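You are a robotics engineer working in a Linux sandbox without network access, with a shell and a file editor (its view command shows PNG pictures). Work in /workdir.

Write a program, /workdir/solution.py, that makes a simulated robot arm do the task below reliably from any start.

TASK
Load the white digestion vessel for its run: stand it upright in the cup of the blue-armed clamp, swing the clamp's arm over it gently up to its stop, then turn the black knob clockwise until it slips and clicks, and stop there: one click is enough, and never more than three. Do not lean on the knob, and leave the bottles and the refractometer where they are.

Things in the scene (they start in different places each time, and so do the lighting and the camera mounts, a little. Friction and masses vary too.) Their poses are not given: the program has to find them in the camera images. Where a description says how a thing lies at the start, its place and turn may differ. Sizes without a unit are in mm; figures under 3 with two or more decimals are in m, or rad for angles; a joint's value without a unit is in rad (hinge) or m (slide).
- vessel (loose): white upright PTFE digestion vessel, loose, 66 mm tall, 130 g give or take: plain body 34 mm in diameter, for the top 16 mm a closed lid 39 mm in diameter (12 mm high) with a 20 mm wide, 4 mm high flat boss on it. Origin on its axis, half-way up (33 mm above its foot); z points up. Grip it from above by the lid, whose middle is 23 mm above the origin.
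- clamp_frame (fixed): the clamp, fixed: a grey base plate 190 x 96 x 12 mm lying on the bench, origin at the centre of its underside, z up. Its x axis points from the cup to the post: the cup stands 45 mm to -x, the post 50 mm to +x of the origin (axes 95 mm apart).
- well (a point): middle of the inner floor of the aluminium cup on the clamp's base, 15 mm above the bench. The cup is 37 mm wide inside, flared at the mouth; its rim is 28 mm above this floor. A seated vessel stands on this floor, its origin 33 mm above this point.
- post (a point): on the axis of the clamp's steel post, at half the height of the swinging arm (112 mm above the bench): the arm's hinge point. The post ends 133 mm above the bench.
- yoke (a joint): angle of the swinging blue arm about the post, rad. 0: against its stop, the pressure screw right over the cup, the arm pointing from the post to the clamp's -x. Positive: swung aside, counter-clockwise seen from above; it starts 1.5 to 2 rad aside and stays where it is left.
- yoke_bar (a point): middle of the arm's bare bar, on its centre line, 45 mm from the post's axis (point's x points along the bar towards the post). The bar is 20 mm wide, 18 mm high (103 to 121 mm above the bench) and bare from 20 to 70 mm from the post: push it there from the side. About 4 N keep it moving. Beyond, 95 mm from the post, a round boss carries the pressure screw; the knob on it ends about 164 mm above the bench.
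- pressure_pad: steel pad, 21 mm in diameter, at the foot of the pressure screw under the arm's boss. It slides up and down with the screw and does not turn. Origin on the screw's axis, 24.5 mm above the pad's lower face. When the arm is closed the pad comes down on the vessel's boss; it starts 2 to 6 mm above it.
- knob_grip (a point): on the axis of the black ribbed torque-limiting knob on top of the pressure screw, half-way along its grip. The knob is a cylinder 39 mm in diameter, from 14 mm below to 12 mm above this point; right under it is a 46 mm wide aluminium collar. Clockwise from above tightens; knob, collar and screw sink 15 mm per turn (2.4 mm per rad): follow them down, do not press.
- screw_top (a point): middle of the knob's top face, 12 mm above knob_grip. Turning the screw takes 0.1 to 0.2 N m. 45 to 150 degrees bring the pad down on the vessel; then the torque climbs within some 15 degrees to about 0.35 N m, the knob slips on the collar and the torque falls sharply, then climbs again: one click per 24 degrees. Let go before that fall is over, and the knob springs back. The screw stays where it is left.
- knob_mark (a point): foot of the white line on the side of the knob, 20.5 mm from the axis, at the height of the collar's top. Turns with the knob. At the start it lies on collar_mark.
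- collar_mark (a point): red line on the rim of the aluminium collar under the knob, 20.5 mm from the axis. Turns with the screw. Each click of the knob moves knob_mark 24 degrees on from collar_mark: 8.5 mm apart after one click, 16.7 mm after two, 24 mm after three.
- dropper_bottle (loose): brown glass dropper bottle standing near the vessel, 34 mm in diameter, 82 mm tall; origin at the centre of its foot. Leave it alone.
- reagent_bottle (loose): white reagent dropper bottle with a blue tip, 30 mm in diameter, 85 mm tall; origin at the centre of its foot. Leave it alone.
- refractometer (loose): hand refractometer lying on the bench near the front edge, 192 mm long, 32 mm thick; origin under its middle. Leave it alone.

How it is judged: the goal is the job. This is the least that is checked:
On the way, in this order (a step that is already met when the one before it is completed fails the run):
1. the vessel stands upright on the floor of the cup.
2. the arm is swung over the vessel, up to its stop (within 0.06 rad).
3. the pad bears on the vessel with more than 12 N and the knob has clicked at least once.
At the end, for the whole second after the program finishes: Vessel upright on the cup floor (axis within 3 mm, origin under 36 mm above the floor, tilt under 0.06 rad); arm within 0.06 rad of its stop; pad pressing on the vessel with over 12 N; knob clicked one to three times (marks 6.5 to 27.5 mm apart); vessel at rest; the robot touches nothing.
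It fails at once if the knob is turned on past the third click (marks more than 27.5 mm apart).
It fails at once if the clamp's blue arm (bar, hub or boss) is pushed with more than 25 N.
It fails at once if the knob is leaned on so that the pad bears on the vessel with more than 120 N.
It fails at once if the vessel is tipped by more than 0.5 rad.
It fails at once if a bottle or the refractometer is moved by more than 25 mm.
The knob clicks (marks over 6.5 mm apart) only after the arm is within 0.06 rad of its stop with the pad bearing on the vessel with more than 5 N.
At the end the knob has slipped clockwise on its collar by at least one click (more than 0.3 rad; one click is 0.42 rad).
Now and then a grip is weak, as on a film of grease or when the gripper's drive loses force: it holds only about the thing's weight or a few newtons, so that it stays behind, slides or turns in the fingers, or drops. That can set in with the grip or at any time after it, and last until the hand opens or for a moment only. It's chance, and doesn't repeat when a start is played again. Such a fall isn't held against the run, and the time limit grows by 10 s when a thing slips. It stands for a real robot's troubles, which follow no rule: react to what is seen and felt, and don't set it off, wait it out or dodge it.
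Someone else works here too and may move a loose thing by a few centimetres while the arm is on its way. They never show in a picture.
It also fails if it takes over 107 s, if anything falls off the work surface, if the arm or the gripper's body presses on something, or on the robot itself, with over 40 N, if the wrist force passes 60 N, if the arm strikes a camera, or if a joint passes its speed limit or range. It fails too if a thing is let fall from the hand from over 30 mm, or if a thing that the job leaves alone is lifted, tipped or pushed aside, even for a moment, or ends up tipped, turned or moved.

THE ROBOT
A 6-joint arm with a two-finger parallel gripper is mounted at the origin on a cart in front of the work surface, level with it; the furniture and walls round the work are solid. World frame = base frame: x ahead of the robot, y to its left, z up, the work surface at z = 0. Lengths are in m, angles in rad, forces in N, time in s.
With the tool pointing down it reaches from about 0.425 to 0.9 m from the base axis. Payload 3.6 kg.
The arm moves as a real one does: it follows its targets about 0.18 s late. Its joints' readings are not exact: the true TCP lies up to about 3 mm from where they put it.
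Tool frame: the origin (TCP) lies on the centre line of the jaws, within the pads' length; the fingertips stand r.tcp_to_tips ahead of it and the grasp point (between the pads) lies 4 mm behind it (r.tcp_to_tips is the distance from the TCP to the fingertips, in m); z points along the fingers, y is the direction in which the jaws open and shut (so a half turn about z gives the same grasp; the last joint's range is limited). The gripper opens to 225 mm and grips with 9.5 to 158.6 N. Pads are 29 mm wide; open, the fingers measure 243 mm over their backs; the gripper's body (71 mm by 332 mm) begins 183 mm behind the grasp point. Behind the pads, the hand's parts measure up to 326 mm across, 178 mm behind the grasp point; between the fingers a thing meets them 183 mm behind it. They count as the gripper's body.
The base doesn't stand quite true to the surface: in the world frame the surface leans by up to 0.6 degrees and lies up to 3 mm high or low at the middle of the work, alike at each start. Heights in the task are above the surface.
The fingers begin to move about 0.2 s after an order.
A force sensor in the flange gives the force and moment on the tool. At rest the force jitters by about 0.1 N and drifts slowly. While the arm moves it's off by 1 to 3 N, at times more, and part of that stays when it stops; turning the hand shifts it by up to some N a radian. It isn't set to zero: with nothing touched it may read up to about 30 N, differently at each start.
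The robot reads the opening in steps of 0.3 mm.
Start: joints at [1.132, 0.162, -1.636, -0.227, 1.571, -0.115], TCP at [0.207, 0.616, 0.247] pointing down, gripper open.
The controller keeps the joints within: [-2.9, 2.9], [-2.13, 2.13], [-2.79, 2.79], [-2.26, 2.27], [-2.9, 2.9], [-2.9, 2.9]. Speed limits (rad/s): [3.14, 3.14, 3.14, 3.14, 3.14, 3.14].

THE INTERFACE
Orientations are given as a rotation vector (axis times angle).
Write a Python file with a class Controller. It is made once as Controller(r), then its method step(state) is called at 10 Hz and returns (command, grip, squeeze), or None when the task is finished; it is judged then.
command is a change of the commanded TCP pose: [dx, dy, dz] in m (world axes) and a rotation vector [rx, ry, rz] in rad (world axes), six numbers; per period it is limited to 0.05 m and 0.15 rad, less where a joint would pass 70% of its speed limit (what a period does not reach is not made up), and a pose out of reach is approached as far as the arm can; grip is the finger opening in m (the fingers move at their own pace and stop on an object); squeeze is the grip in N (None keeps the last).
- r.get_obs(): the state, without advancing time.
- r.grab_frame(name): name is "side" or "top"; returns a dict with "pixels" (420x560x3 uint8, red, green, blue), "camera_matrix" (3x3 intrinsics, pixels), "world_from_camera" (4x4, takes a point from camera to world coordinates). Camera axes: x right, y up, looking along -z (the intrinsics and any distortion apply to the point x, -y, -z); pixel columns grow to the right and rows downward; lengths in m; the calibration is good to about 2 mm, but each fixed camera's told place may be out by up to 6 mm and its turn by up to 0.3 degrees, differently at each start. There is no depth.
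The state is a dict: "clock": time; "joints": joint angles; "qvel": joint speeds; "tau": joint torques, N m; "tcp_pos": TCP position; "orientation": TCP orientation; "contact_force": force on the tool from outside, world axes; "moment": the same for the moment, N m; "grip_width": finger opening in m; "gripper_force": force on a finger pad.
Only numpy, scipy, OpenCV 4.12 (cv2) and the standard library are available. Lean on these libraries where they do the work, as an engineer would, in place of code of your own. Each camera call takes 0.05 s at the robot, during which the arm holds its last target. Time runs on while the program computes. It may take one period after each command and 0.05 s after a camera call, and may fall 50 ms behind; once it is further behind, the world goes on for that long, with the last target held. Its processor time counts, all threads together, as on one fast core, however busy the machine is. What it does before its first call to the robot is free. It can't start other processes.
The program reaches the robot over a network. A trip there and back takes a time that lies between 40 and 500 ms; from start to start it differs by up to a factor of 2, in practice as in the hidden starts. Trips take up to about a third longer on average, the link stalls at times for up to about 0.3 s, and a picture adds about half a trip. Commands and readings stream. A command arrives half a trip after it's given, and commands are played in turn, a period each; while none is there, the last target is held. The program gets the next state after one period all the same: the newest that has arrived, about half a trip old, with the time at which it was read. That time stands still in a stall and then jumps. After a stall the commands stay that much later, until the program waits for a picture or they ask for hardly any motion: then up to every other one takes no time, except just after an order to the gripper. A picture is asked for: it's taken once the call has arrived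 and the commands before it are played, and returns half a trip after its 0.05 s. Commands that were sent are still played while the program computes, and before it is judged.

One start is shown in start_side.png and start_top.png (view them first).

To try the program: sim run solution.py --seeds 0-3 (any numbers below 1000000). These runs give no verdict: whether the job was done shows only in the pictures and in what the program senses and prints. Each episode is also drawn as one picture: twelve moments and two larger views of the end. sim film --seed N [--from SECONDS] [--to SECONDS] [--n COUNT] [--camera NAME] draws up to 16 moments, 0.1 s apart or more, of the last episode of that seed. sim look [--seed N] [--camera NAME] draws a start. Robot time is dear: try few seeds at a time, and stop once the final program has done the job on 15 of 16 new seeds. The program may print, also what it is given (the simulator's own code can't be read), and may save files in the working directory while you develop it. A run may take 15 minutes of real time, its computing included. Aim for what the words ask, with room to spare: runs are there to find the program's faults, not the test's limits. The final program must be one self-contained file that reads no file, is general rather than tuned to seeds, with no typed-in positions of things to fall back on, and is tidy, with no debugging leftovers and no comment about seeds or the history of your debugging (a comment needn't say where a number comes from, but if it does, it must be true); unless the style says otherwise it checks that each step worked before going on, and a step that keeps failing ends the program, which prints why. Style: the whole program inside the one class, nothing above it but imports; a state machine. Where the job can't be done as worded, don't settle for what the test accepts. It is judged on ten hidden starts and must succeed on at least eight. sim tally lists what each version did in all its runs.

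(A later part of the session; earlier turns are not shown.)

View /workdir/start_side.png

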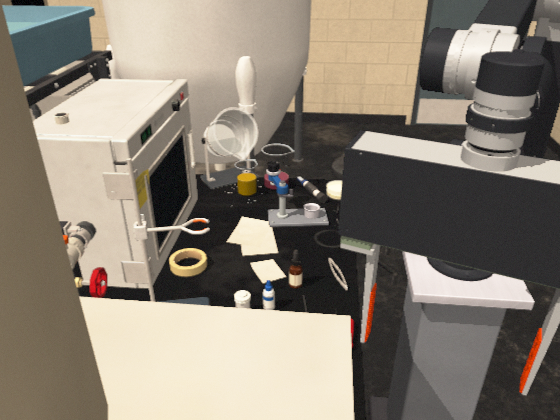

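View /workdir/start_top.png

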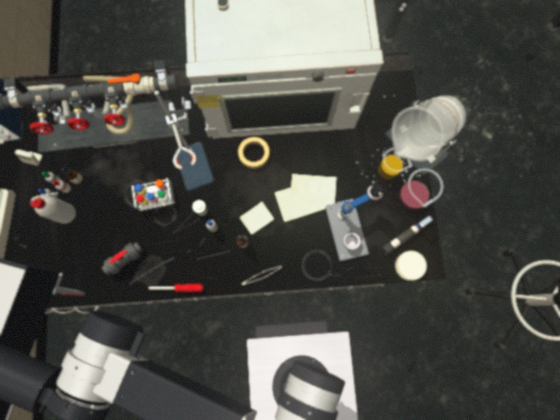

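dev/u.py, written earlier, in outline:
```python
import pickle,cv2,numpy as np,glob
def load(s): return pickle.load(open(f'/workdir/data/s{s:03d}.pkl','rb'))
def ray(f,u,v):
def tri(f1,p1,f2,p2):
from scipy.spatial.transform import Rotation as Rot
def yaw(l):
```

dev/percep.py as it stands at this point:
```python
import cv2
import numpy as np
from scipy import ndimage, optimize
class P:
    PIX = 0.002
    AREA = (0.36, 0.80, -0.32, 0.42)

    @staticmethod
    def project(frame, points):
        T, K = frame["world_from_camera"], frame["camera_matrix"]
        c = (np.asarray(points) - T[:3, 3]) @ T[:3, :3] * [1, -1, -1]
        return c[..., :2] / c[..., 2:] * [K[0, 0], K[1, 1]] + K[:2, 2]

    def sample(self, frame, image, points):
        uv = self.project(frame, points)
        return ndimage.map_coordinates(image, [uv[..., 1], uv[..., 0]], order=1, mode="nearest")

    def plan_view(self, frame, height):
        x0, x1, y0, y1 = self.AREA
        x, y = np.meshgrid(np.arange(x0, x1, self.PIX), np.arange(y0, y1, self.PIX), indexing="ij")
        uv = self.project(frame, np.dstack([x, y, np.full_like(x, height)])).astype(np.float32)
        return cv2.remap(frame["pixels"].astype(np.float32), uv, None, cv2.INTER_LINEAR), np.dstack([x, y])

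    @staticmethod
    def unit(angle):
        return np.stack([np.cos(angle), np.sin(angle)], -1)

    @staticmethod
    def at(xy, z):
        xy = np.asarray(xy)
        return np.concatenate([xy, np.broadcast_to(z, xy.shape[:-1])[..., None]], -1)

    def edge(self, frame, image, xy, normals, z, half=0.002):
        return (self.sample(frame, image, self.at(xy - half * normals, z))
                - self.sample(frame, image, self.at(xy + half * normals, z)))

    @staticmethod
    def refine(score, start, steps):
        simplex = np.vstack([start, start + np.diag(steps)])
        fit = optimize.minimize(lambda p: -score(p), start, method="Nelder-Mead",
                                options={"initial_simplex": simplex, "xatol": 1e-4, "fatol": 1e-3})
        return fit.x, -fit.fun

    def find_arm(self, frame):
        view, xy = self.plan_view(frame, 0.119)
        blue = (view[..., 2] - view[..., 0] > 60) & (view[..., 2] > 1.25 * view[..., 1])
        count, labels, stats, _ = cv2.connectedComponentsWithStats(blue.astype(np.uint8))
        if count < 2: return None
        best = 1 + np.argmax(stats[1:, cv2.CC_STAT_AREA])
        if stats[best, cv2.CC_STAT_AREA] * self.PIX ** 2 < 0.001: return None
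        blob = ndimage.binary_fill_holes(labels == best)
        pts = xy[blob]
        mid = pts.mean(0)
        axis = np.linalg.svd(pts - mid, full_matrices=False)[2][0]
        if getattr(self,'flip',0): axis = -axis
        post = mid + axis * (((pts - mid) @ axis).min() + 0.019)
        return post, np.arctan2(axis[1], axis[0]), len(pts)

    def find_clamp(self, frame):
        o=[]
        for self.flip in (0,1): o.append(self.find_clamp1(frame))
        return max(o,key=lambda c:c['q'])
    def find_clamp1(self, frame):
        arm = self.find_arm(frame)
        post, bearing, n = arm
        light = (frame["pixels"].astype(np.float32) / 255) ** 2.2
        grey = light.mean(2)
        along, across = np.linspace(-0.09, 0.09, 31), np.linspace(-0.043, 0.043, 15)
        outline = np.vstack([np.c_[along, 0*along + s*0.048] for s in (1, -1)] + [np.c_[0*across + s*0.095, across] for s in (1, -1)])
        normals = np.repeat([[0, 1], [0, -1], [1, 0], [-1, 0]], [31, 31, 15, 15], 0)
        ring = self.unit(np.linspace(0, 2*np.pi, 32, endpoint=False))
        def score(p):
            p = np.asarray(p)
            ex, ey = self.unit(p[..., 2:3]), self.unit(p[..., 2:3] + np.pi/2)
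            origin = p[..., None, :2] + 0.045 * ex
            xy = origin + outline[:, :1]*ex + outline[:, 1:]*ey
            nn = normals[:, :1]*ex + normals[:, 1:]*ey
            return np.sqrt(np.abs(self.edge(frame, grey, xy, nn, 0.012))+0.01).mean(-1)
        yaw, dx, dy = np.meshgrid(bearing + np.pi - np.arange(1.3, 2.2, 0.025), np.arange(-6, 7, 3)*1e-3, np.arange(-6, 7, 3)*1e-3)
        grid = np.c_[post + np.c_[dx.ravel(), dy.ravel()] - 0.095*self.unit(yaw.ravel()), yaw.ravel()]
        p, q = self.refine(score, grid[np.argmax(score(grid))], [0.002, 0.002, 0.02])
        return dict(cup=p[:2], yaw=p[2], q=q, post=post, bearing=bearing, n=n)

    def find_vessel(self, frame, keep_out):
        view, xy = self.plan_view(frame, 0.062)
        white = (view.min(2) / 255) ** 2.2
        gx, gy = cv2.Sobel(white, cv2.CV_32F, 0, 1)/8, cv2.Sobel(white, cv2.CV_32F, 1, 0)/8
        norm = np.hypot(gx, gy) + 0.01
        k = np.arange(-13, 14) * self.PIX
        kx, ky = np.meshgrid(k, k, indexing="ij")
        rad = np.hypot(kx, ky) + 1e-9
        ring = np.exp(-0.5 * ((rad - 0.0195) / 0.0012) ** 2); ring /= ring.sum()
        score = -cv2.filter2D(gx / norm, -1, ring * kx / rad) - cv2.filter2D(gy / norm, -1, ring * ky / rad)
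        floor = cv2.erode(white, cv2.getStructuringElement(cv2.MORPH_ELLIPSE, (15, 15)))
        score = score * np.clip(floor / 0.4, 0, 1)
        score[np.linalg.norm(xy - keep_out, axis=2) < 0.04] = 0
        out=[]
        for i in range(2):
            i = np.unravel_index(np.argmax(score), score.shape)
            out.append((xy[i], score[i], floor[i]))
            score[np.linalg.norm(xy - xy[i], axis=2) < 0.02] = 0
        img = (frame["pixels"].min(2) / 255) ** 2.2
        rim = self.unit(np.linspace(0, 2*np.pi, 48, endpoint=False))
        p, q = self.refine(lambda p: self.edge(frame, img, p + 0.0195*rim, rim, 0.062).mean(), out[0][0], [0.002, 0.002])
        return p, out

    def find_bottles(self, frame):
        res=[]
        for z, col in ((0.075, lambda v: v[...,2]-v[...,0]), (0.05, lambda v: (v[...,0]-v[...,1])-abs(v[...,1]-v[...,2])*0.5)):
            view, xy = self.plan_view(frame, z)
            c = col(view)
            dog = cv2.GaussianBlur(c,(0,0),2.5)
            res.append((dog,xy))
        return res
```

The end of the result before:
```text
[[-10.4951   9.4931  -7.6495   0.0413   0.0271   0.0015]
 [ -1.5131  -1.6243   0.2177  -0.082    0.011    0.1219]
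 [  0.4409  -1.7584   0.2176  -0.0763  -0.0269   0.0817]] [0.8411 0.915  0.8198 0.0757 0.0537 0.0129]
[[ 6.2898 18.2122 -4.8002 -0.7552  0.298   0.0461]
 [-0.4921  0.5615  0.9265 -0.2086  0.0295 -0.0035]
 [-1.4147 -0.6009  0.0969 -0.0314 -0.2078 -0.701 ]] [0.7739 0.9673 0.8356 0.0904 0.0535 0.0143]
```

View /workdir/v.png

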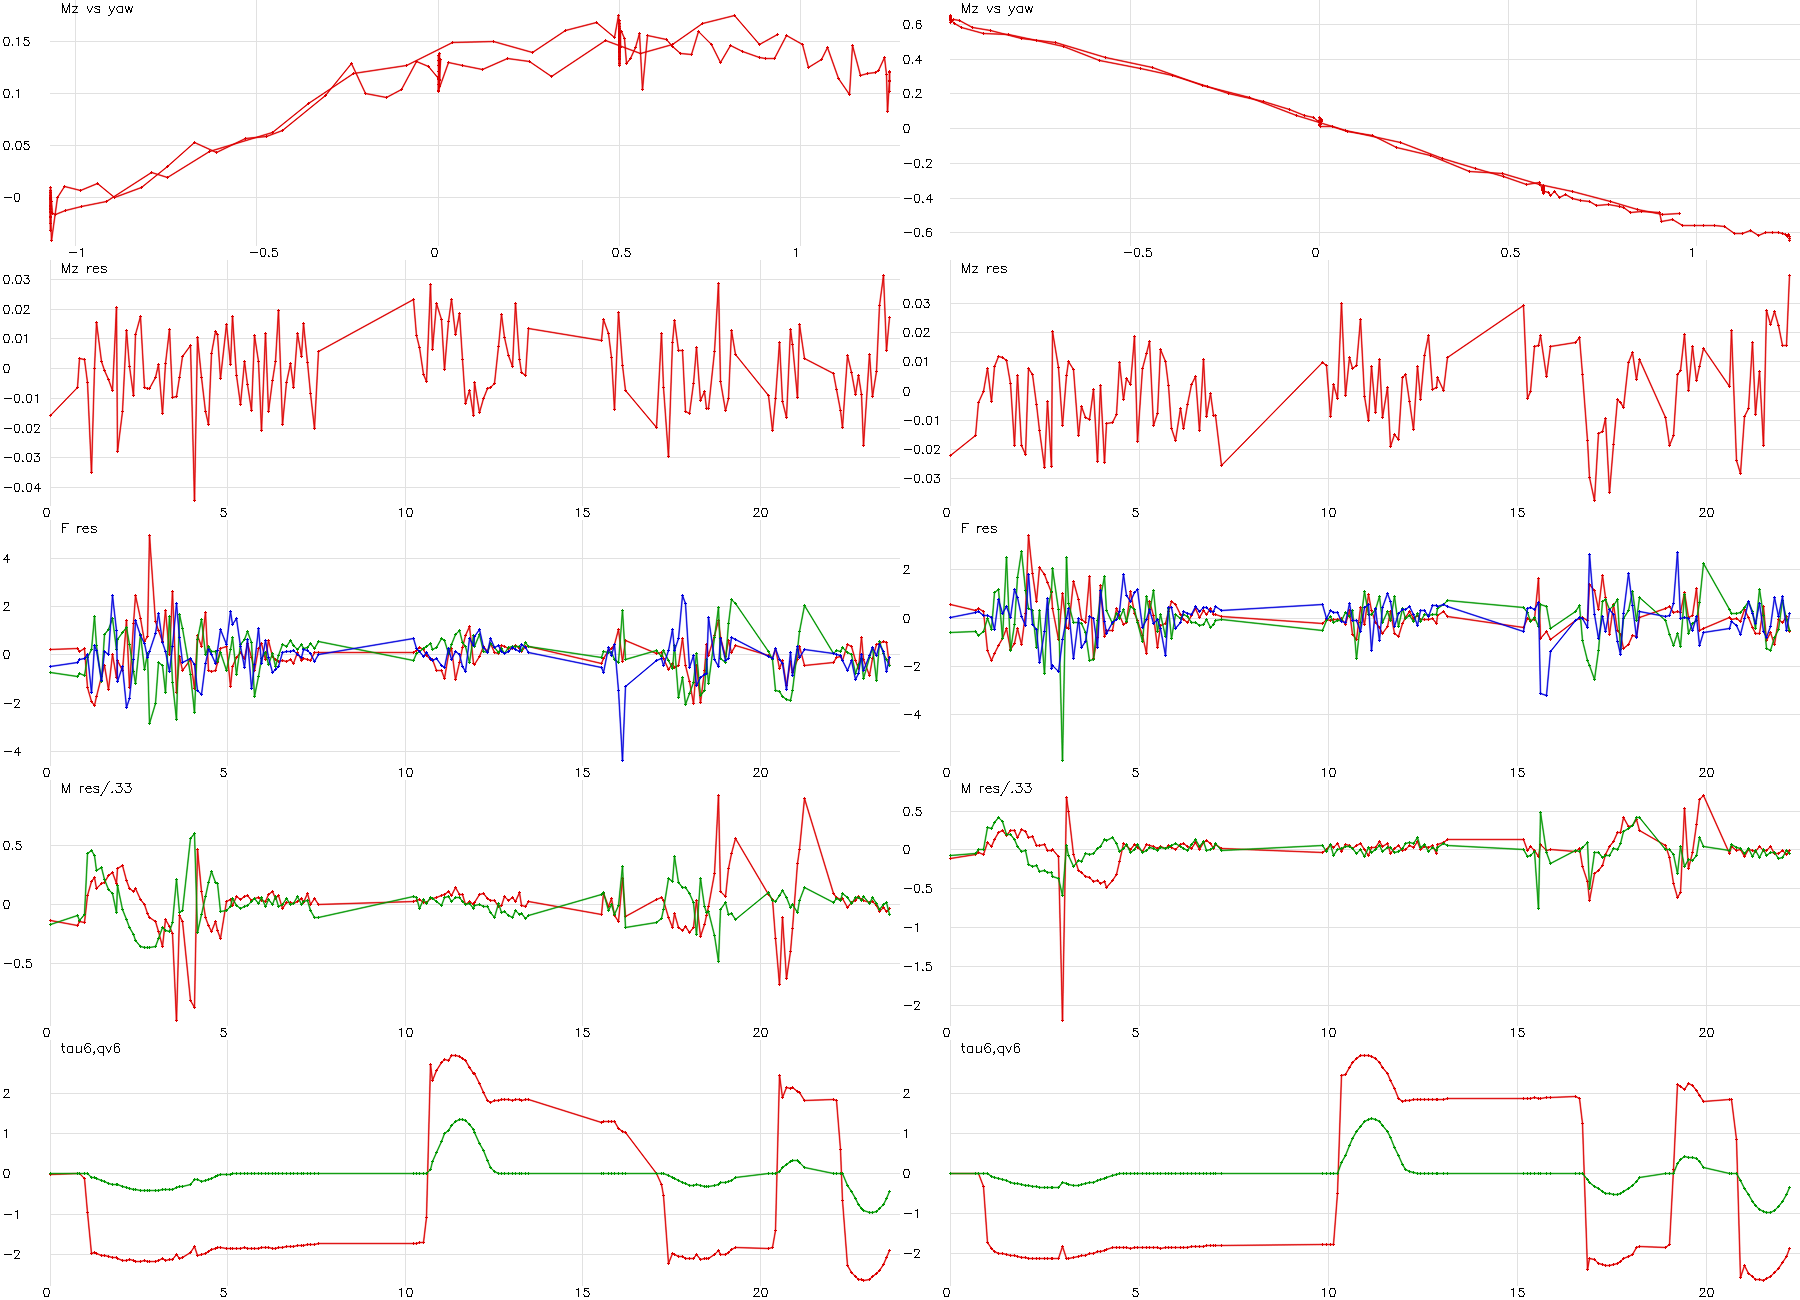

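```bash
cd /workdir; cat > solution.py <<'E'
import collections

import cv2
import numpy as np
from scipy import ndimage, optimize
from scipy.spatial.transform import Rotation


class Controller:
    """Loads the digestion vessel into the clamp, shuts the arm and tightens the knob.

    A state machine: every state is a generator that yields one robot command per period and
    returns the name of the next state. The tool points down throughout, so a pose is
    (x, y, z, yaw). Units are m, rad, N and s.
    """

    # Things. Heights are above the bench.
    LID_WIDTH, LID_TOP, LID_GRIP_TIPS = 0.039, 0.062, 0.044
    CUP_WIDTH, CUP_FLOOR, CUP_RIM, CUP_GRIP_TIPS = 0.052, 0.015, 0.043, 0.028
    PLATE_HALF, PLATE_TOP, CUP_TO_PLATE_CENTRE = (0.095, 0.048), 0.012, 0.045
    ARM_LENGTH, HUB_RADIUS, BAR_HALF_WIDTH, BAR_TOP = 0.095, 0.019, 0.010, 0.121
    PUSH_RADIUS, PUSH_TIPS = 0.047, 0.104
    KNOB_WIDTH, KNOB_GRIP_TIPS, SCREW_SINK = 0.039, 0.146, 0.015 / (2 * np.pi)
    BOTTLE_RADIUS = 0.017

    # Robot.
    PERIOD = 0.1
    PAD_HALF_WIDTH, FINGER_THICKNESS, BODY_HALF = 0.0145, 0.009, (0.036, 0.166)
    FLANGE_TO_TCP = 0.335
    STIFFNESS = 15000.0
    LIGHT_GRIP, VESSEL_GRIP, KNOB_GRIP = 9.5, 15.0, 25.0
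    CLEAR_TIPS = 0.185

    # The part of the bench that is searched, and the cell size of its plan view.
    AREA, CELL = (0.32, 0.72, -0.32, 0.38), 0.002

    MAX_TRIES = 4

    def __init__(self, r):
        self.robot = r
        self.tips = r.tcp_to_tips
        self.obs = None
        self.goal = None
        self.opening, self.squeeze = 0.08, self.LIGHT_GRIP
        self.free_readings = []
        self.zero_fit = None
        self.zero_shift = np.zeros(6)
        self.camera_shift = np.zeros(2)
        self.state = "survey"
        self.machine = self.run()

    def step(self, state):
        self.fresh = self.obs is None or state["clock"] > self.obs["clock"]
        self.obs = state
        return next(self.machine, None)

    def run(self):
        self.goal = self.pose()
        tries = collections.Counter()
        while self.state != "done":
            tries[self.state] += 1
            if tries[self.state] > self.MAX_TRIES:
                print(f"Giving up: '{self.state}' was tried {self.MAX_TRIES} times.")
                return
            self.state = yield from getattr(self, self.state)()
        print("Done.")

    def retry(self, why, state):
        print(f"{self.obs['clock']:.1f} s, {self.state}: {why}")
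        return state

    # ------------------------------------------------------------------ states

    def survey(self):
        yield from self.wait(0.1)
        frame = self.robot.grab_frame("top")
        clamp = self.find_clamp(frame)
        if clamp is None:
            return self.retry("the clamp is not seen", "survey")
        self.cup_seen, self.clamp_yaw, self.yoke = clamp
        self.cup = self.cup_seen.copy()
        return "feel_cup"

    def feel_cup(self):
        """Pinch the cup two ways: this places it exactly and corrects the camera."""
        yaw = self.clamp_yaw + np.pi / 4
        self.opening, self.squeeze = 0.095, self.LIGHT_GRIP
        yield from self.travel(self.cup, self.CLEAR_TIPS, yaw, learn=True)
        yield from self.move(tips=self.CUP_RIM + 0.02, learn=True)
        yield from self.settle(learn=True)
        if not (yield from self.lower(self.CUP_GRIP_TIPS, 0.04)):
            yield from self.move(tips=self.CLEAR_TIPS)
            return self.retry("the fingers met something beside the cup", "look_again")
        for turn in (0.0, -np.pi / 2):
            yield from self.move(yaw=yaw + turn, learn=True)
            yield from self.settle(learn=True)
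            self.tare()
            found = yield from self.pinch(self.CUP_WIDTH)
            yield from self.open(0.085)
            if found is None:
                yield from self.move(tips=self.CLEAR_TIPS)
                return self.retry("the cup is not between the fingers", "look_again")
            jaw = self.jaw_axis()
            self.cup += jaw * ((found - self.cup) @ jaw)
        self.camera_shift = self.cup - self.cup_seen
        print("shift", self.camera_shift)
        return "locate_vessel"

    def look_again(self):
        yield from self.clear_view(+1)
        return "survey"

    def locate_vessel(self):
        yield from self.clear_view(-1)
        frame = self.robot.grab_frame("top")
        self.side_before = self.robot.grab_frame("side")
        seen = self.find_vessel(frame)
        if seen is None:
            return self.retry("the vessel is not seen", "locate_vessel")
        self.vessel = seen + self.camera_shift
        self.bottles = [xy + self.camera_shift for xy in self.find_bottles(frame)]
        print("vessel", self.vessel, self.bottles)
        return "pick_vessel"

    def pick_vessel(self):
        yaw, self.opening = self.choose_grasp()
        yield from self.travel(self.vessel, 0.11, yaw, learn=True)
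        yield from self.settle(learn=True)
        self.robot.grab_frame("side")
        if not (yield from self.lower(self.LID_GRIP_TIPS, 0.04)):
            return self.retry("the fingers met something", "locate_vessel")
        yield from self.settle()
        yield from self.close(self.VESSEL_GRIP)
        if not self.holding():
            yield from self.open(0.07)
            return self.retry("the lid is not between the fingers", "locate_vessel")
        return "carry_vessel"

    def carry_vessel(self):
        tips = self.LID_GRIP_TIPS + 0.10
        yield from self.move(tips=tips, speed=0.15)
        yield from self.move(self.cup + 0.07 * self.unit(self.clamp_yaw + 0.6 * np.pi), speed=0.2)
        yield from self.move(self.cup, self.LID_GRIP_TIPS + self.CUP_RIM + 0.02, speed=0.15)
        yield from self.settle()
        if not self.holding():
            yield from self.open(0.07)
            return self.retry("the vessel slipped from the fingers", "locate_vessel")
        return "seat_vessel"

    def seat_vessel(self):
        self.tare()
        seated = self.LID_GRIP_TIPS + self.CUP_FLOOR + self.tips
        while self.force()[2] < 4.0 and self.goal[2] > seated - 0.012 and self.holding():
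            near = self.goal[2] < seated + 0.004
            yield self.nudge(self.give(), -(0.005 if near else 0.012) * self.PERIOD * self.fresh)
        depth = self.pose()[2] - seated
        print("seat depth", depth, self.force())
        yield self.nudge(dz=self.pose()[2] - self.goal[2])
        yield from self.wait(0.5)
        yield from self.open(0.07)
        yield from self.move(tips=self.CLEAR_TIPS)
        return "swing_arm"

    def swing_arm(self):
        self.opening, self.squeeze = 0.0, self.LIGHT_GRIP
        yaw = self.clamp_yaw
        angle = self.yoke + 0.25
        yield from self.travel(self.pusher(angle, yaw), self.CLEAR_TIPS, yaw)
        yield from self.move(tips=0.135)
        yield from self.settle()
        if not (yield from self.lower(self.PUSH_TIPS, 0.03)):
            return self.retry("the fingers met the clamp's arm", "done")
        yield from self.settle()
        self.tare()
        while angle > -0.2:
            push = np.linalg.norm(self.side_force())
            if push > 9.0:
                break
            rate = np.clip(1.0 * (angle - 0.08), 0.03, 0.4)
            angle -= rate * self.PERIOD * self.fresh
            yield self.command(np.r_[self.pusher(angle, yaw), self.goal[2:]])
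        print("stop at", angle, push)
        yield self.command(np.r_[self.pusher(angle + 0.05, yaw), self.goal[2:]])
        yield from self.move(self.pusher(angle + 0.2, yaw))
        yield from self.move(tips=self.CLEAR_TIPS)
        return "grip_knob"

    def grip_knob(self):
        self.opening = 0.07
        yield from self.travel(self.cup, self.CLEAR_TIPS, self.clamp_yaw + np.pi / 2, learn=True)
        yield from self.settle(learn=True)
        self.robot.grab_frame("side")
        if not (yield from self.lower(self.KNOB_GRIP_TIPS, 0.03)):
            return self.retry("the fingers met the knob", "done")
        yield from self.settle()
        self.tare()
        found = yield from self.pinch(self.KNOB_WIDTH)
        print("knob", found - self.cup, self.obs["grip_width"])
        self.squeeze = self.KNOB_GRIP
        yield from self.wait(0.4)
        return "turn_knob"

    def turn_knob(self):
        start = self.goal[3]
        peak, falls, low = 0.0, 0, None
        to_stop = self.unit(self.clamp_yaw + np.pi / 2)
        while start - self.goal[3] < 3.8:
            torque = self.wrench()[5]
            if low is None:
                peak = max(peak, torque)
                if peak > 0.27 and torque < peak - 0.12:
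                    falls, low = falls + 1, torque
                    print("fall", start - self.pose()[3], peak, torque)
                    if falls == 2:
                        break
            else:
                low = min(low, torque)
                if torque > low + 0.1:
                    peak, low = 0.0, None
            turn = (0.2 if peak > 0.24 or falls else 0.35) * self.PERIOD * self.fresh
            yield self.nudge(self.give(2.0 * to_stop), -turn * self.SCREW_SINK + 4e-6 * self.force()[2], -turn)
        yield from self.wait(0.8)
        yield from self.open(0.07)
        yield from self.move(tips=self.CLEAR_TIPS + 0.03)
        yield from self.settle()
        self.robot.grab_frame("side")
        return "done"

    # ------------------------------------------------------------------ planning

    def choose_grasp(self):
        """Hand yaw and opening that keep the fingers off the bottles."""
        opening = 0.07
        half = np.array([self.PAD_HALF_WIDTH, opening / 2 + self.FINGER_THICKNESS])
        yaws = np.arange(-np.pi / 2, np.pi / 2, 0.05)
        gap = np.full(len(yaws), 0.025)
        for bottle in self.bottles:
            gap = np.minimum(gap, self.box_distance(bottle - self.vessel, yaws, half) - self.BOTTLE_RADIUS)
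        tangent = np.arctan2(self.vessel[1], self.vessel[0])
        best = np.argmax(gap - 0.005 * np.abs(np.sin(yaws - tangent)))
        print("grasp", yaws[best], gap[best])
        return yaws[best], opening

    def box_distance(self, point, yaws, half):
        local = np.abs(np.c_[self.unit(yaws) @ point, self.unit(yaws + np.pi / 2) @ point])
        return np.linalg.norm(np.maximum(local - half, 0), axis=1)

    def pusher(self, angle, yaw):
        """Where the shut fingers touch the trailing side of the bar at a given yoke angle."""
        bearing = self.clamp_yaw + np.pi + angle
        normal = bearing + np.pi / 2
        reach = self.PAD_HALF_WIDTH * abs(np.cos(normal - yaw)) + self.FINGER_THICKNESS * abs(np.sin(normal - yaw))
        post = self.cup + self.ARM_LENGTH * self.unit(self.clamp_yaw)
        return post + self.PUSH_RADIUS * self.unit(bearing) + (self.BAR_HALF_WIDTH + reach) * self.unit(normal)

    # ------------------------------------------------------------------ motion

    def command(self, pose):
        change = pose - self.goal
        self.goal = np.array(pose)
        return np.r_[change[:3], 0.0, 0.0, change[3]], self.opening, self.squeeze

    def nudge(self, dxy=(0.0, 0.0), dz=0.0, dyaw=0.0):
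        return self.command(self.goal + np.r_[dxy, dz, dyaw])

    def wait(self, seconds):
        for _ in range(round(seconds / self.PERIOD)):
            yield self.nudge()

    def move(self, xy=None, tips=None, yaw=None, speed=0.25, learn=False):
        start, end = self.goal, self.goal.copy()
        if xy is not None:
            end[:2] = xy
        if tips is not None:
            end[2] = tips + self.tips
        if yaw is not None:
            end[3] = yaw
        distance = np.linalg.norm((end - start)[:3])
        seconds = max(1.5 * distance / speed, 1.5 * abs(end[3] - start[3]) / 1.4, 2.0 * np.sqrt(distance))
        a, b = (np.r_[np.hypot(*p[:2]), np.arctan2(p[1], p[0]), p[2:]] for p in (start, end))
        for t in np.linspace(0, 1, int(np.ceil(seconds / self.PERIOD)) + 1)[1:]:
            p = a + (b - a) * t * t * (3 - 2 * t)
            yield self.command(np.r_[p[0] * self.unit(p[1]), p[2:]])
            if learn:
                self.learn_zero()

    def travel(self, xy, tips, yaw, learn=False):
        height = self.goal[2] - self.tips
        if height < self.CLEAR_TIPS - 1e-3:
            yield from self.move(tips=self.CLEAR_TIPS)
        yield from self.move(xy, max(tips, self.CLEAR_TIPS), yaw, 0.4, learn)
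        yield from self.move(tips=tips, learn=learn)

    def clear_view(self, side):
        yield from self.travel(0.5 * self.unit(-0.3 if side < 0 else 0.7), self.CLEAR_TIPS, self.goal[3])
        yield from self.settle()

    def settle(self, learn=False):
        for _ in range(20):
            error = self.pose() - self.goal
            if np.linalg.norm(error[:3]) < 0.002 and abs(error[3]) < 0.01 and np.abs(self.obs["qvel"]).max() < 0.02:
                return
            yield self.nudge()
            if learn:
                self.learn_zero()

    def lower(self, tips, speed):
        """Go down to a fingertip height; back off and return False on touching something."""
        self.tare()
        top, bottom = self.goal[2], tips + self.tips
        for _ in range(100):
            if self.force()[2] > 6.0 or np.linalg.norm(self.side_force()) > 4.0:
                yield self.nudge(dz=self.pose()[2] + 0.005 - self.goal[2])
                yield from self.move(tips=top - self.tips)
                return False
            if self.pose()[2] < bottom + 0.002:
                return True
            yield self.nudge(dz=max(bottom - self.goal[2], -speed * self.PERIOD * self.fresh))
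        return False

    def give(self, push=0.0):
        """Sideways step that yields to the force on the tool, until the tool exerts `push`."""
        return 7e-6 * np.clip(self.side_force() + push, -30, 30) * self.fresh

    def open(self, width):
        self.opening = width
        for _ in range(30):
            yield self.nudge()
            if self.obs["grip_width"] > width - 0.008:
                return

    def close(self, squeeze):
        self.opening, self.squeeze = 0.0, squeeze
        widths = []
        for _ in range(30):
            yield self.nudge()
            if self.fresh:
                widths.append(self.obs["grip_width"])
                stopped = len(widths) > 1 and abs(widths[-1] - widths[-2]) < 0.0005
                if stopped and (self.obs["gripper_force"] > 1.0 or widths[-1] < 0.005):
                    return

    def pinch(self, width):
        """Close lightly on a fixed round thing and centre the jaws on it; returns where, or None."""
        yield from self.close(self.LIGHT_GRIP)
        jaw = self.jaw_axis()
        for _ in range(4):
            slack, push = self.obs["grip_width"] - width, self.side_force() @ jaw
            print("pinch %.1f %.1f" % (self.obs["grip_width"] * 1e3, push), (self.pose() - self.goal) * 1e3, self.pose()[:2] * 1e3)
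            if not -0.003 < slack < 0.04:
                return None
            if abs(push) < 5.0:
                return self.pose()[:2]
            shift = np.sign(push) * max(slack, 0.0) / 2 + push / self.STIFFNESS
            yield from self.move(self.goal[:2] + shift * jaw)
            yield from self.wait(0.9)
        return self.pose()[:2]

    # ------------------------------------------------------------------ sensing

    def pose(self):
        x_axis = Rotation.from_rotvec(self.obs["orientation"]).as_matrix()[:, 0]
        yaw = np.arctan2(x_axis[1], x_axis[0])
        if self.goal is not None:
            yaw += 2 * np.pi * np.round((self.goal[3] - yaw) / (2 * np.pi))
        return np.r_[self.obs["tcp_pos"], yaw]

    def jaw_axis(self):
        return self.unit(self.goal[3] - np.pi / 2)

    def holding(self):
        return abs(self.obs["grip_width"] - self.LID_WIDTH) < 0.003

    def reading(self):
        return np.r_[1.0, self.unit(self.pose()[3])], np.r_[self.obs["contact_force"], self.obs["moment"]]

    def learn_zero(self):
        if self.fresh:
            self.free_readings.append(np.concatenate(self.reading()))

    def tare(self):
        """Zero the wrist sensor. Its zero varies as a sinusoid of the hand's yaw."""
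        data = np.array(self.free_readings)
        self.zero_fit = np.linalg.lstsq(data[:, :3], data[:, 3:], rcond=None)[0]
        terms, raw = self.reading()
        self.zero_shift = raw - terms @ self.zero_fit
        self.zero_shift[5] = 0.0

    def wrench(self):
        terms, raw = self.reading()
        return raw - terms @ self.zero_fit - self.zero_shift

    def force(self):
        return self.wrench()[:3]

    def side_force(self):
        """Horizontal force at the TCP, taken from the moments: they are quieter than the forces."""
        wrench = self.wrench()
        return np.array([-wrench[4], wrench[3]]) / self.FLANGE_TO_TCP

    # ------------------------------------------------------------------ vision

    @staticmethod
    def unit(angle):
        return np.stack([np.cos(angle), np.sin(angle)], -1)

    @staticmethod
    def project(frame, xy, z):
        xy = np.asarray(xy)
        points = np.concatenate([xy, np.broadcast_to(z, xy.shape[:-1])[..., None]], -1)
        pose, matrix = frame["world_from_camera"], frame["camera_matrix"]
        local = (points - pose[:3, 3]) @ pose[:3, :3] * [1, -1, -1]
        return local[..., :2] / local[..., 2:] * np.diag(matrix)[:2] + matrix[:2, 2]

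    @staticmethod
    def linear(pixels):
        return (np.asarray(pixels, np.float32) / 255) ** 2.2

    def plan_view(self, frame, z):
        """The picture resampled on a horizontal plane, and the place of each of its cells."""
        x0, x1, y0, y1 = self.AREA
        xy = np.dstack(np.meshgrid(np.arange(x0, x1, self.CELL), np.arange(y0, y1, self.CELL), indexing="ij"))
        uv = self.project(frame, xy, z).astype(np.float32)
        return cv2.remap(frame["pixels"].astype(np.float32), uv, None, cv2.INTER_LINEAR), xy

    def contrast(self, frame, image, xy, normals, z):
        """Brightness just inside an outline minus that just outside it."""
        inner, outer = (
            ndimage.map_coordinates(image, np.moveaxis(self.project(frame, xy + d * normals, z), -1, 0)[::-1],
                                    order=1, mode="nearest")
            for d in (-0.002, 0.002))
        return inner - outer

    @staticmethod
    def maximise(score, start, steps):
        simplex = np.vstack([start, start + np.diag(steps)])
        fit = optimize.minimize(lambda p: -score(p), start, method="Nelder-Mead",
                                options={"initial_simplex": simplex, "xatol": 1e-4, "fatol": 1e-3})
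        return fit.x, -fit.fun

    def find_clamp(self, frame):
        """(cup, clamp yaw, yoke angle) from the blue arm and the outline of the base plate."""
        view, xy = self.plan_view(frame, self.BAR_TOP - 0.002)
        blue = (view[..., 2] - view[..., 0] > 50) & (view[..., 2] > 1.25 * view[..., 1])
        labels, count = ndimage.label(blue)
        if count == 0:
            return None
        arm = xy[ndimage.binary_fill_holes(labels == 1 + np.argmax(np.bincount(labels.ravel())[1:]))]
        if len(arm) * self.CELL ** 2 < 0.001:
            return None
        middle = arm.mean(0)
        axis = np.linalg.svd(arm - middle, full_matrices=False)[2][0]

        grey = self.linear(frame["pixels"]).mean(2)
        normals = np.repeat([[0, 1], [0, -1], [1, 0], [-1, 0]], [30, 30, 15, 15], 0)
        spread = np.concatenate([np.linspace(-0.93, 0.93, n) for n in (30, 30, 15, 15)])
        outline = (normals + spread[:, None] * normals[:, ::-1]) * self.PLATE_HALF + [self.CUP_TO_PLATE_CENTRE, 0]

        def score(p):
            ex, ey = self.unit(p[..., 2:]), self.unit(p[..., 2:] + np.pi / 2)
            points = p[..., None, :2] + outline[:, :1] * ex + outline[:, 1:] * ey
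            edges = self.contrast(frame, grey, points, normals[:, :1] * ex + normals[:, 1:] * ey, self.PLATE_TOP)
            return np.sqrt(np.abs(edges) + 0.01).mean(-1)

        guesses = []
        offsets = np.linspace(-0.006, 0.006, 5)
        for outward in (axis, -axis):
            post = middle + outward * (((arm - middle) @ outward).min() + self.HUB_RADIUS)
            yaws = np.arctan2(-outward[1], -outward[0]) - np.arange(1.3, 2.2, 0.025)
            dx, dy, yaw = (a.ravel() for a in np.meshgrid(offsets, offsets, yaws))
            guesses.append(np.c_[post + np.c_[dx, dy] - self.ARM_LENGTH * self.unit(yaw), yaw])
        guesses = np.vstack(guesses)
        best, quality = self.maximise(score, guesses[np.argmax(score(guesses))], [0.002, 0.002, 0.02])
        if quality < 0.28:
            return None
        cup, yaw = best[:2], (best[2] + np.pi) % (2 * np.pi) - np.pi
        outward = axis * np.sign(axis @ (middle - cup - self.ARM_LENGTH * self.unit(yaw)))
        return cup, yaw, (np.arctan2(-outward[1], -outward[0]) - yaw) % (2 * np.pi)

    def find_vessel(self, frame):
        """Centre of the lid: an evenly white disc of the right size, other than the cup."""
        view, xy = self.plan_view(frame, self.LID_TOP)
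        white = self.linear(view.min(2))
        slope = np.array(np.gradient(cv2.GaussianBlur(white, (3, 3), 0)))
        slope /= np.linalg.norm(slope, axis=0) + 0.01
        offset = np.mgrid[-13:14, -13:14] * self.CELL
        radius = np.linalg.norm(offset, axis=0) + 1e-9
        ring = np.exp(-0.5 * ((radius - self.LID_WIDTH / 2) / 0.0012) ** 2)
        roundness = -sum(cv2.filter2D(g, -1, k) for g, k in zip(slope, offset / radius * ring / ring.sum()))
        darkest = cv2.erode(white, cv2.getStructuringElement(cv2.MORPH_ELLIPSE, (15, 15)))
        score = roundness * np.clip(darkest / 0.4, 0, 1)
        score[np.linalg.norm(xy - self.cup_seen, axis=2) < 0.035] = 0
        self.vessel_score = score.max()
        if score.max() < 0.72:
            return None
        image = self.linear(frame["pixels"].min(2))
        rim = self.unit(np.linspace(0, 2 * np.pi, 48, endpoint=False))
        return self.maximise(lambda p: self.contrast(frame, image, p + rim * self.LID_WIDTH / 2, rim, self.LID_TOP).mean(),
                             xy.reshape(-1, 2)[np.argmax(score)], [0.002, 0.002])[0]

    def find_bottles(self, frame):
        """The reagent bottle by its blue tip on a pale body, the dropper bottle by its brown glass."""
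        found = []
        for z, tint in ((0.072, lambda r, g, b: np.minimum(b - r, 2 * (b - g))),
                        (0.048, lambda r, g, b: np.minimum(r - g, 2 * (g - b) + 10) * (r < 170))):
            view, xy = self.plan_view(frame, z)
            colour = tint(*np.moveaxis(cv2.GaussianBlur(view, (0, 0), 1.5), 2, 0)).clip(0)
            spot = cv2.GaussianBlur(colour, (0, 0), 2.0 if z > 0.06 else 4.0)
            post = self.cup_seen + self.ARM_LENGTH * self.unit(self.clamp_yaw)
            away = np.linalg.norm(xy - post, axis=2) > 0.04
            peaks = (spot == ndimage.maximum_filter(spot, 21)) & (spot > 5) & away
            found.append([(xy[i, j].round(3), round(float(spot[i, j]))) for i, j in np.argwhere(peaks)])
        return found
E
cat > dev/t2.py <<'E'
import sys,time;sys.path.insert(0,'dev');sys.path.insert(0,'.')
from u import *
from solution import Controller
class R: tcp_to_tips=.008
p=Controller(R)
for s in range(22):
    f=load(s)['top'][0];t=time.time()
    p.cup_seen,p.clamp_yaw,y=p.find_clamp(f);v=p.find_vessel(f);b=p.find_bottles(f)
    print(s,p.cup_seen,'%.3f %.2f'%(p.clamp_yaw,y),v,'%.2f'%p.vessel_score,'%.2f'%(time.time()-t))
    for x in b: print('    ',*['%s:%d'%a for a in x])
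E
python3 dev/t2.py
```

```text
0 [0.4537 0.0361] 0.105 1.61 [0.4106 0.2648] 0.95 0.23
     [ 0.428 -0.294]:39 [0.55  0.214]:60 [0.65 0.31]:19 [0.66  0.264]:19 [0.698 0.26 ]:17
     [0.334 0.378]:6 [0.432 0.17 ]:13 [ 0.662 -0.32 ]:14 [0.7 0.1]:5 [0.718 0.066]:5
1 [ 0.557  -0.0416] 0.279 1.87 [0.5673 0.2099] 0.94 0.18
     [ 0.382 -0.242]:29 [0.534 0.284]:52 [0.642 0.312]:11 [0.65  0.276]:11 [ 0.692 -0.064]:130 [0.698 0.26 ]:9 [0.718 0.332]:8
     [0.334 0.378]:5 [0.438 0.126]:14 [ 0.644 -0.32 ]:16 [0.718 0.108]:8 [0.718 0.348]:6
2 [ 0.5508 -0.066 ] -0.245 1.76 [0.4748 0.1173] 0.88 0.18
     [ 0.422 -0.286]:35 [0.486 0.208]:56 [0.654 0.304]:18 [ 0.656 -0.128]:116 [0.666 0.264]:17
     [0.32  0.378]:15 [0.338 0.318]:6 [0.506 0.292]:12 [ 0.64  -0.196]:7 [ 0.666 -0.32 ]:15 [0.718 0.072]:6 [0.718 0.13 ]:6
3 [ 0.482  -0.0601] 0.061 2.00 [0.5633 0.175 ] 0.95 0.25
     [ 0.37  -0.298]:41 [ 0.442 -0.022]:8 [ 0.446 -0.09 ]:6 [ 0.472 -0.02 ]:7 [ 0.474 -0.094]:6 [0.484 0.138]:63 [ 0.508 -0.086]:7 [ 0.512 -0.034]:7 [0.648 0.302]:24 [0.654 0.268]:25 [0.7   0.256]:22 [0.718 0.318]:20
     [0.578 0.238]:15 [ 0.64  -0.176]:5 [ 0.656 -0.32 ]:8
4 [0.5351 0.0246] -0.269 2.00 [0.4286 0.1013] 0.95 0.20
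     [ 0.39 -0.31]:50 [0.574 0.196]:71 [0.642 0.308]:31 [0.656 0.26 ]:29 [0.718 0.322]:29
     [0.32 0.29]:6 [0.32  0.378]:10 [0.502 0.318]:16 [ 0.658 -0.32 ]:15
5 [ 0.4785 -0.1202] -0.128 1.66 [0.6053 0.0992] 0.95 0.17
     [0.32  0.144]:6 [0.342 0.114]:5 [0.352 0.06 ]:5 [ 0.408 -0.292]:45 [0.524 0.29 ]:69 [ 0.582 -0.18 ]:163 [0.594 0.114]:7 [0.604 0.082]:7 [0.642 0.378]:5 [0.646 0.306]:35 [0.66  0.258]:34 [0.692 0.26 ]:33 [0.698 0.312]:33
     [0.332 0.378]:7 [0.462 0.156]:16 [ 0.664 -0.32 ]:14
6 [ 0.4557 -0.0213] -0.071 1.57 [0.5616 0.2135] 0.95 0.18
     [ 0.396 -0.298]:46 [ 0.42  -0.002]:13 [ 0.434 -0.058]:11 [ 0.478 -0.062]:12 [ 0.504 -0.042]:12 [0.514 0.138]:58 [0.648 0.302]:26 [0.654 0.276]:26
     [0.508 0.33 ]:14 [ 0.664 -0.32 ]:8
7 [ 0.4233 -0.1531] -0.163 1.81 [0.5258 0.2929] 0.95 0.17
     [0.5   0.188]:66 [ 0.53  -0.226]:158 [0.65 0.31]:28 [0.656 0.28 ]:27 [0.71  0.276]:25
     [0.334 0.378]:6 [0.564 0.176]:13 [ 0.666 -0.32 ]:13
8 [ 0.4822 -0.1078] 0.174 1.63 [0.5329 0.2307] 0.95 0.16
     [0.32  0.152]:8 [0.342 0.11 ]:5 [0.358 0.054]:5 [ 0.422 -0.32 ]:26 [0.48  0.186]:64 [0.52  0.244]:10 [0.534 0.212]:7 [ 0.594 -0.128]:124 [ 0.598 -0.158]:123 [0.648 0.306]:39 [0.656 0.27 ]:38
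     [0.32  0.282]:5 [0.336 0.378]:5 [0.484 0.282]:17 [ 0.656 -0.32 ]:12
9 [ 0.4768 -0.1026] 0.168 1.89 [0.495  0.2865] 0.95 0.18
     [0.442 0.258]:65 [ 0.452 -0.134]:12 [ 0.486 -0.062]:14 [ 0.514 -0.106]:13 [ 0.608 -0.142]:136 [0.654 0.31 ]:27 [0.67  0.266]:26 [0.718 0.276]:25
     [0.32  0.378]:6 [0.586 0.172]:14 [ 0.616 -0.19 ]:6 [ 0.672 -0.32 ]:15 [0.718 0.128]:5
10 [ 0.5433 -0.0398] -0.212 1.66 [0.5933 0.1808] 0.94 0.16
     [ 0.368 -0.276]:32 [0.456 0.134]:53 [ 0.646 -0.1  ]:140 [0.646 0.308]:16 [0.652 0.28 ]:16 [0.694 0.324]:14 [0.708 0.262]:13
     [0.32  0.284]:6 [0.334 0.378]:8 [0.338 0.326]:5 [0.492 0.3  ]:16 [ 0.666 -0.32 ]:19 [0.696 0.112]:6 [0.718 0.062]:6 [0.718 0.14 ]:7
11 [ 0.3815 -0.1832] -0.283 1.77 [0.585  0.1932] 0.94 0.17
     [ 0.478 -0.27 ]:132 [0.526 0.154]:57 [0.634 0.306]:21 [0.648 0.274]:20 [0.686 0.258]:19 [0.688 0.304]:18 [0.718 0.324]:18
     [0.32  0.378]:8 [0.404 0.206]:12 [ 0.652 -0.32 ]:14 [0.688 0.098]:6 [0.718 0.088]:6
12 [ 0.5202 -0.0962] -0.188 1.96 [0.3964 0.2365] 0.95 0.19
     [ 0.424 -0.28 ]:46 [ 0.474 -0.084]:9 [ 0.508 -0.056]:9 [ 0.568 -0.088]:10 [0.6   0.222]:67 [ 0.634 -0.164]:147 [0.648 0.308]:27 [0.66 0.27]:25 [0.712 0.274]:25
     [0.504 0.244]:14 [ 0.664 -0.32 ]:15
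13 [ 0.5192 -0.1488] -0.147 1.99 [0.5716 0.0936] 0.92 0.24
     [ 0.408 -0.294]:37 [0.512 0.312]:64 [ 0.632 -0.2  ]:123 [0.652 0.312]:19 [0.658 0.278]:20 [0.718 0.268]:17
     [0.336 0.378]:6 [0.578 0.188]:12 [ 0.668 -0.32 ]:11
14 [ 0.4591 -0.0552] 0.221 1.80 [0.4533 0.3164] 0.94 0.26
     [ 0.404 -0.316]:37 [0.446 0.152]:58 [0.642 0.312]:17 [0.652 0.276]:17 [0.688 0.328]:15 [0.718 0.33 ]:16
     [0.32  0.292]:5 [0.332 0.378]:5 [0.522 0.318]:20 [ 0.606 -0.154]:8 [ 0.656 -0.32 ]:18 [0.694 0.098]:6 [0.718 0.066]:6
15 [ 0.5288 -0.1397] -0.271 1.71 [0.5084 0.2955] 0.95 0.17
     [ 0.424 -0.226]:48 [0.494 0.356]:70 [ 0.63  -0.208]:136 [0.648 0.314]:24 [0.652 0.28 ]:24 [0.694 0.262]:22
     [0.32  0.286]:6 [0.336 0.378]:6 [0.45  0.132]:14 [ 0.614 -0.272]:5 [ 0.66 -0.32]:12
16 [ 0.5627 -0.0097] -0.073 1.60 [0.4473 0.1944] 0.95 0.17
     [ 0.368 -0.304]:46 [0.566 0.2  ]:69 [0.65 0.27]:28 [0.65  0.302]:30 [ 0.672 -0.068]:164 [0.696 0.256]:27
     [0.32  0.378]:6 [0.498 0.296]:16 [ 0.656 -0.32 ]:6 [ 0.662 -0.132]:5
17 [ 0.4403 -0.1314] -0.085 1.66 [0.5703 0.2602] 0.95 0.18
     [ 0.356 -0.278]:25 [ 0.372 -0.32 ]:6 [ 0.542 -0.198]:103 [0.56 0.19]:48 [0.644 0.306]:28 [0.654 0.264]:28 [0.702 0.272]:25
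     [0.32  0.292]:8 [0.32  0.378]:10 [0.46  0.188]:10 [ 0.53  -0.272]:9 [ 0.662 -0.32 ]:19 [0.718 0.06 ]:6 [0.718 0.108]:8 [0.718 0.344]:7
18 [ 0.5562 -0.0742] -0.250 1.78 [0.5392 0.3183] 0.95 0.31
     [ 0.37 -0.27]:35 [ 0.382 -0.32 ]:6 [0.558 0.21 ]:60 [0.646 0.31 ]:16 [ 0.662 -0.136]:120 [0.69 0.26]:14 [0.718 0.324]:13
     [0.32 0.29]:5 [0.338 0.378]:6 [0.45  0.156]:16 [ 0.652 -0.32 ]:17 [ 0.652 -0.208]:7 [0.696 0.098]:6 [0.718 0.066]:6
19 [ 0.4273 -0.1391] 0.061 1.93 [0.4657 0.1134] 0.89 0.18
     [ 0.374 -0.306]:37 [0.486 0.328]:57 [ 0.552 -0.184]:138 [0.652 0.318]:20 [0.656 0.274]:16 [0.704 0.266]:17
     [0.342 0.358]:5 [0.508 0.2  ]:15 [ 0.656 -0.32 ]:15 [0.7   0.098]:5 [0.718 0.14 ]:6
20 [ 0.407  -0.1108] 0.253 1.83 [0.4611 0.143 ] 0.94 0.18
     [ 0.362 -0.1  ]:10 [ 0.374 -0.074]:11 [ 0.416 -0.286]:33 [ 0.444 -0.06 ]:11 [ 0.45 -0.09]:11 [0.504 0.198]:68 [ 0.524 -0.122]:116 [0.644 0.3  ]:18 [0.652 0.27 ]:19 [0.688 0.314]:16 [0.718 0.254]:16
     [0.32  0.372]:8 [0.49  0.304]:21 [ 0.652 -0.32 ]:6
21 [ 0.5142 -0.0929] -0.247 1.86 [0.5046 0.2139] 0.95 0.18
     [ 0.384 -0.27 ]:43 [ 0.398 -0.302]:20 [0.44  0.166]:59 [ 0.466 -0.088]:13 [ 0.474 -0.114]:13 [ 0.474 -0.056]:12 [ 0.544 -0.068]:13 [ 0.55  -0.118]:14 [ 0.618 -0.174]:150 [0.656 0.316]:27 [0.668 0.266]:26 [0.718 0.328]:24
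     [0.61  0.192]:11 [ 0.612 -0.242]:7 [ 0.672 -0.32 ]:16 [0.718 0.078]:6 [0.718 0.132]:6
```

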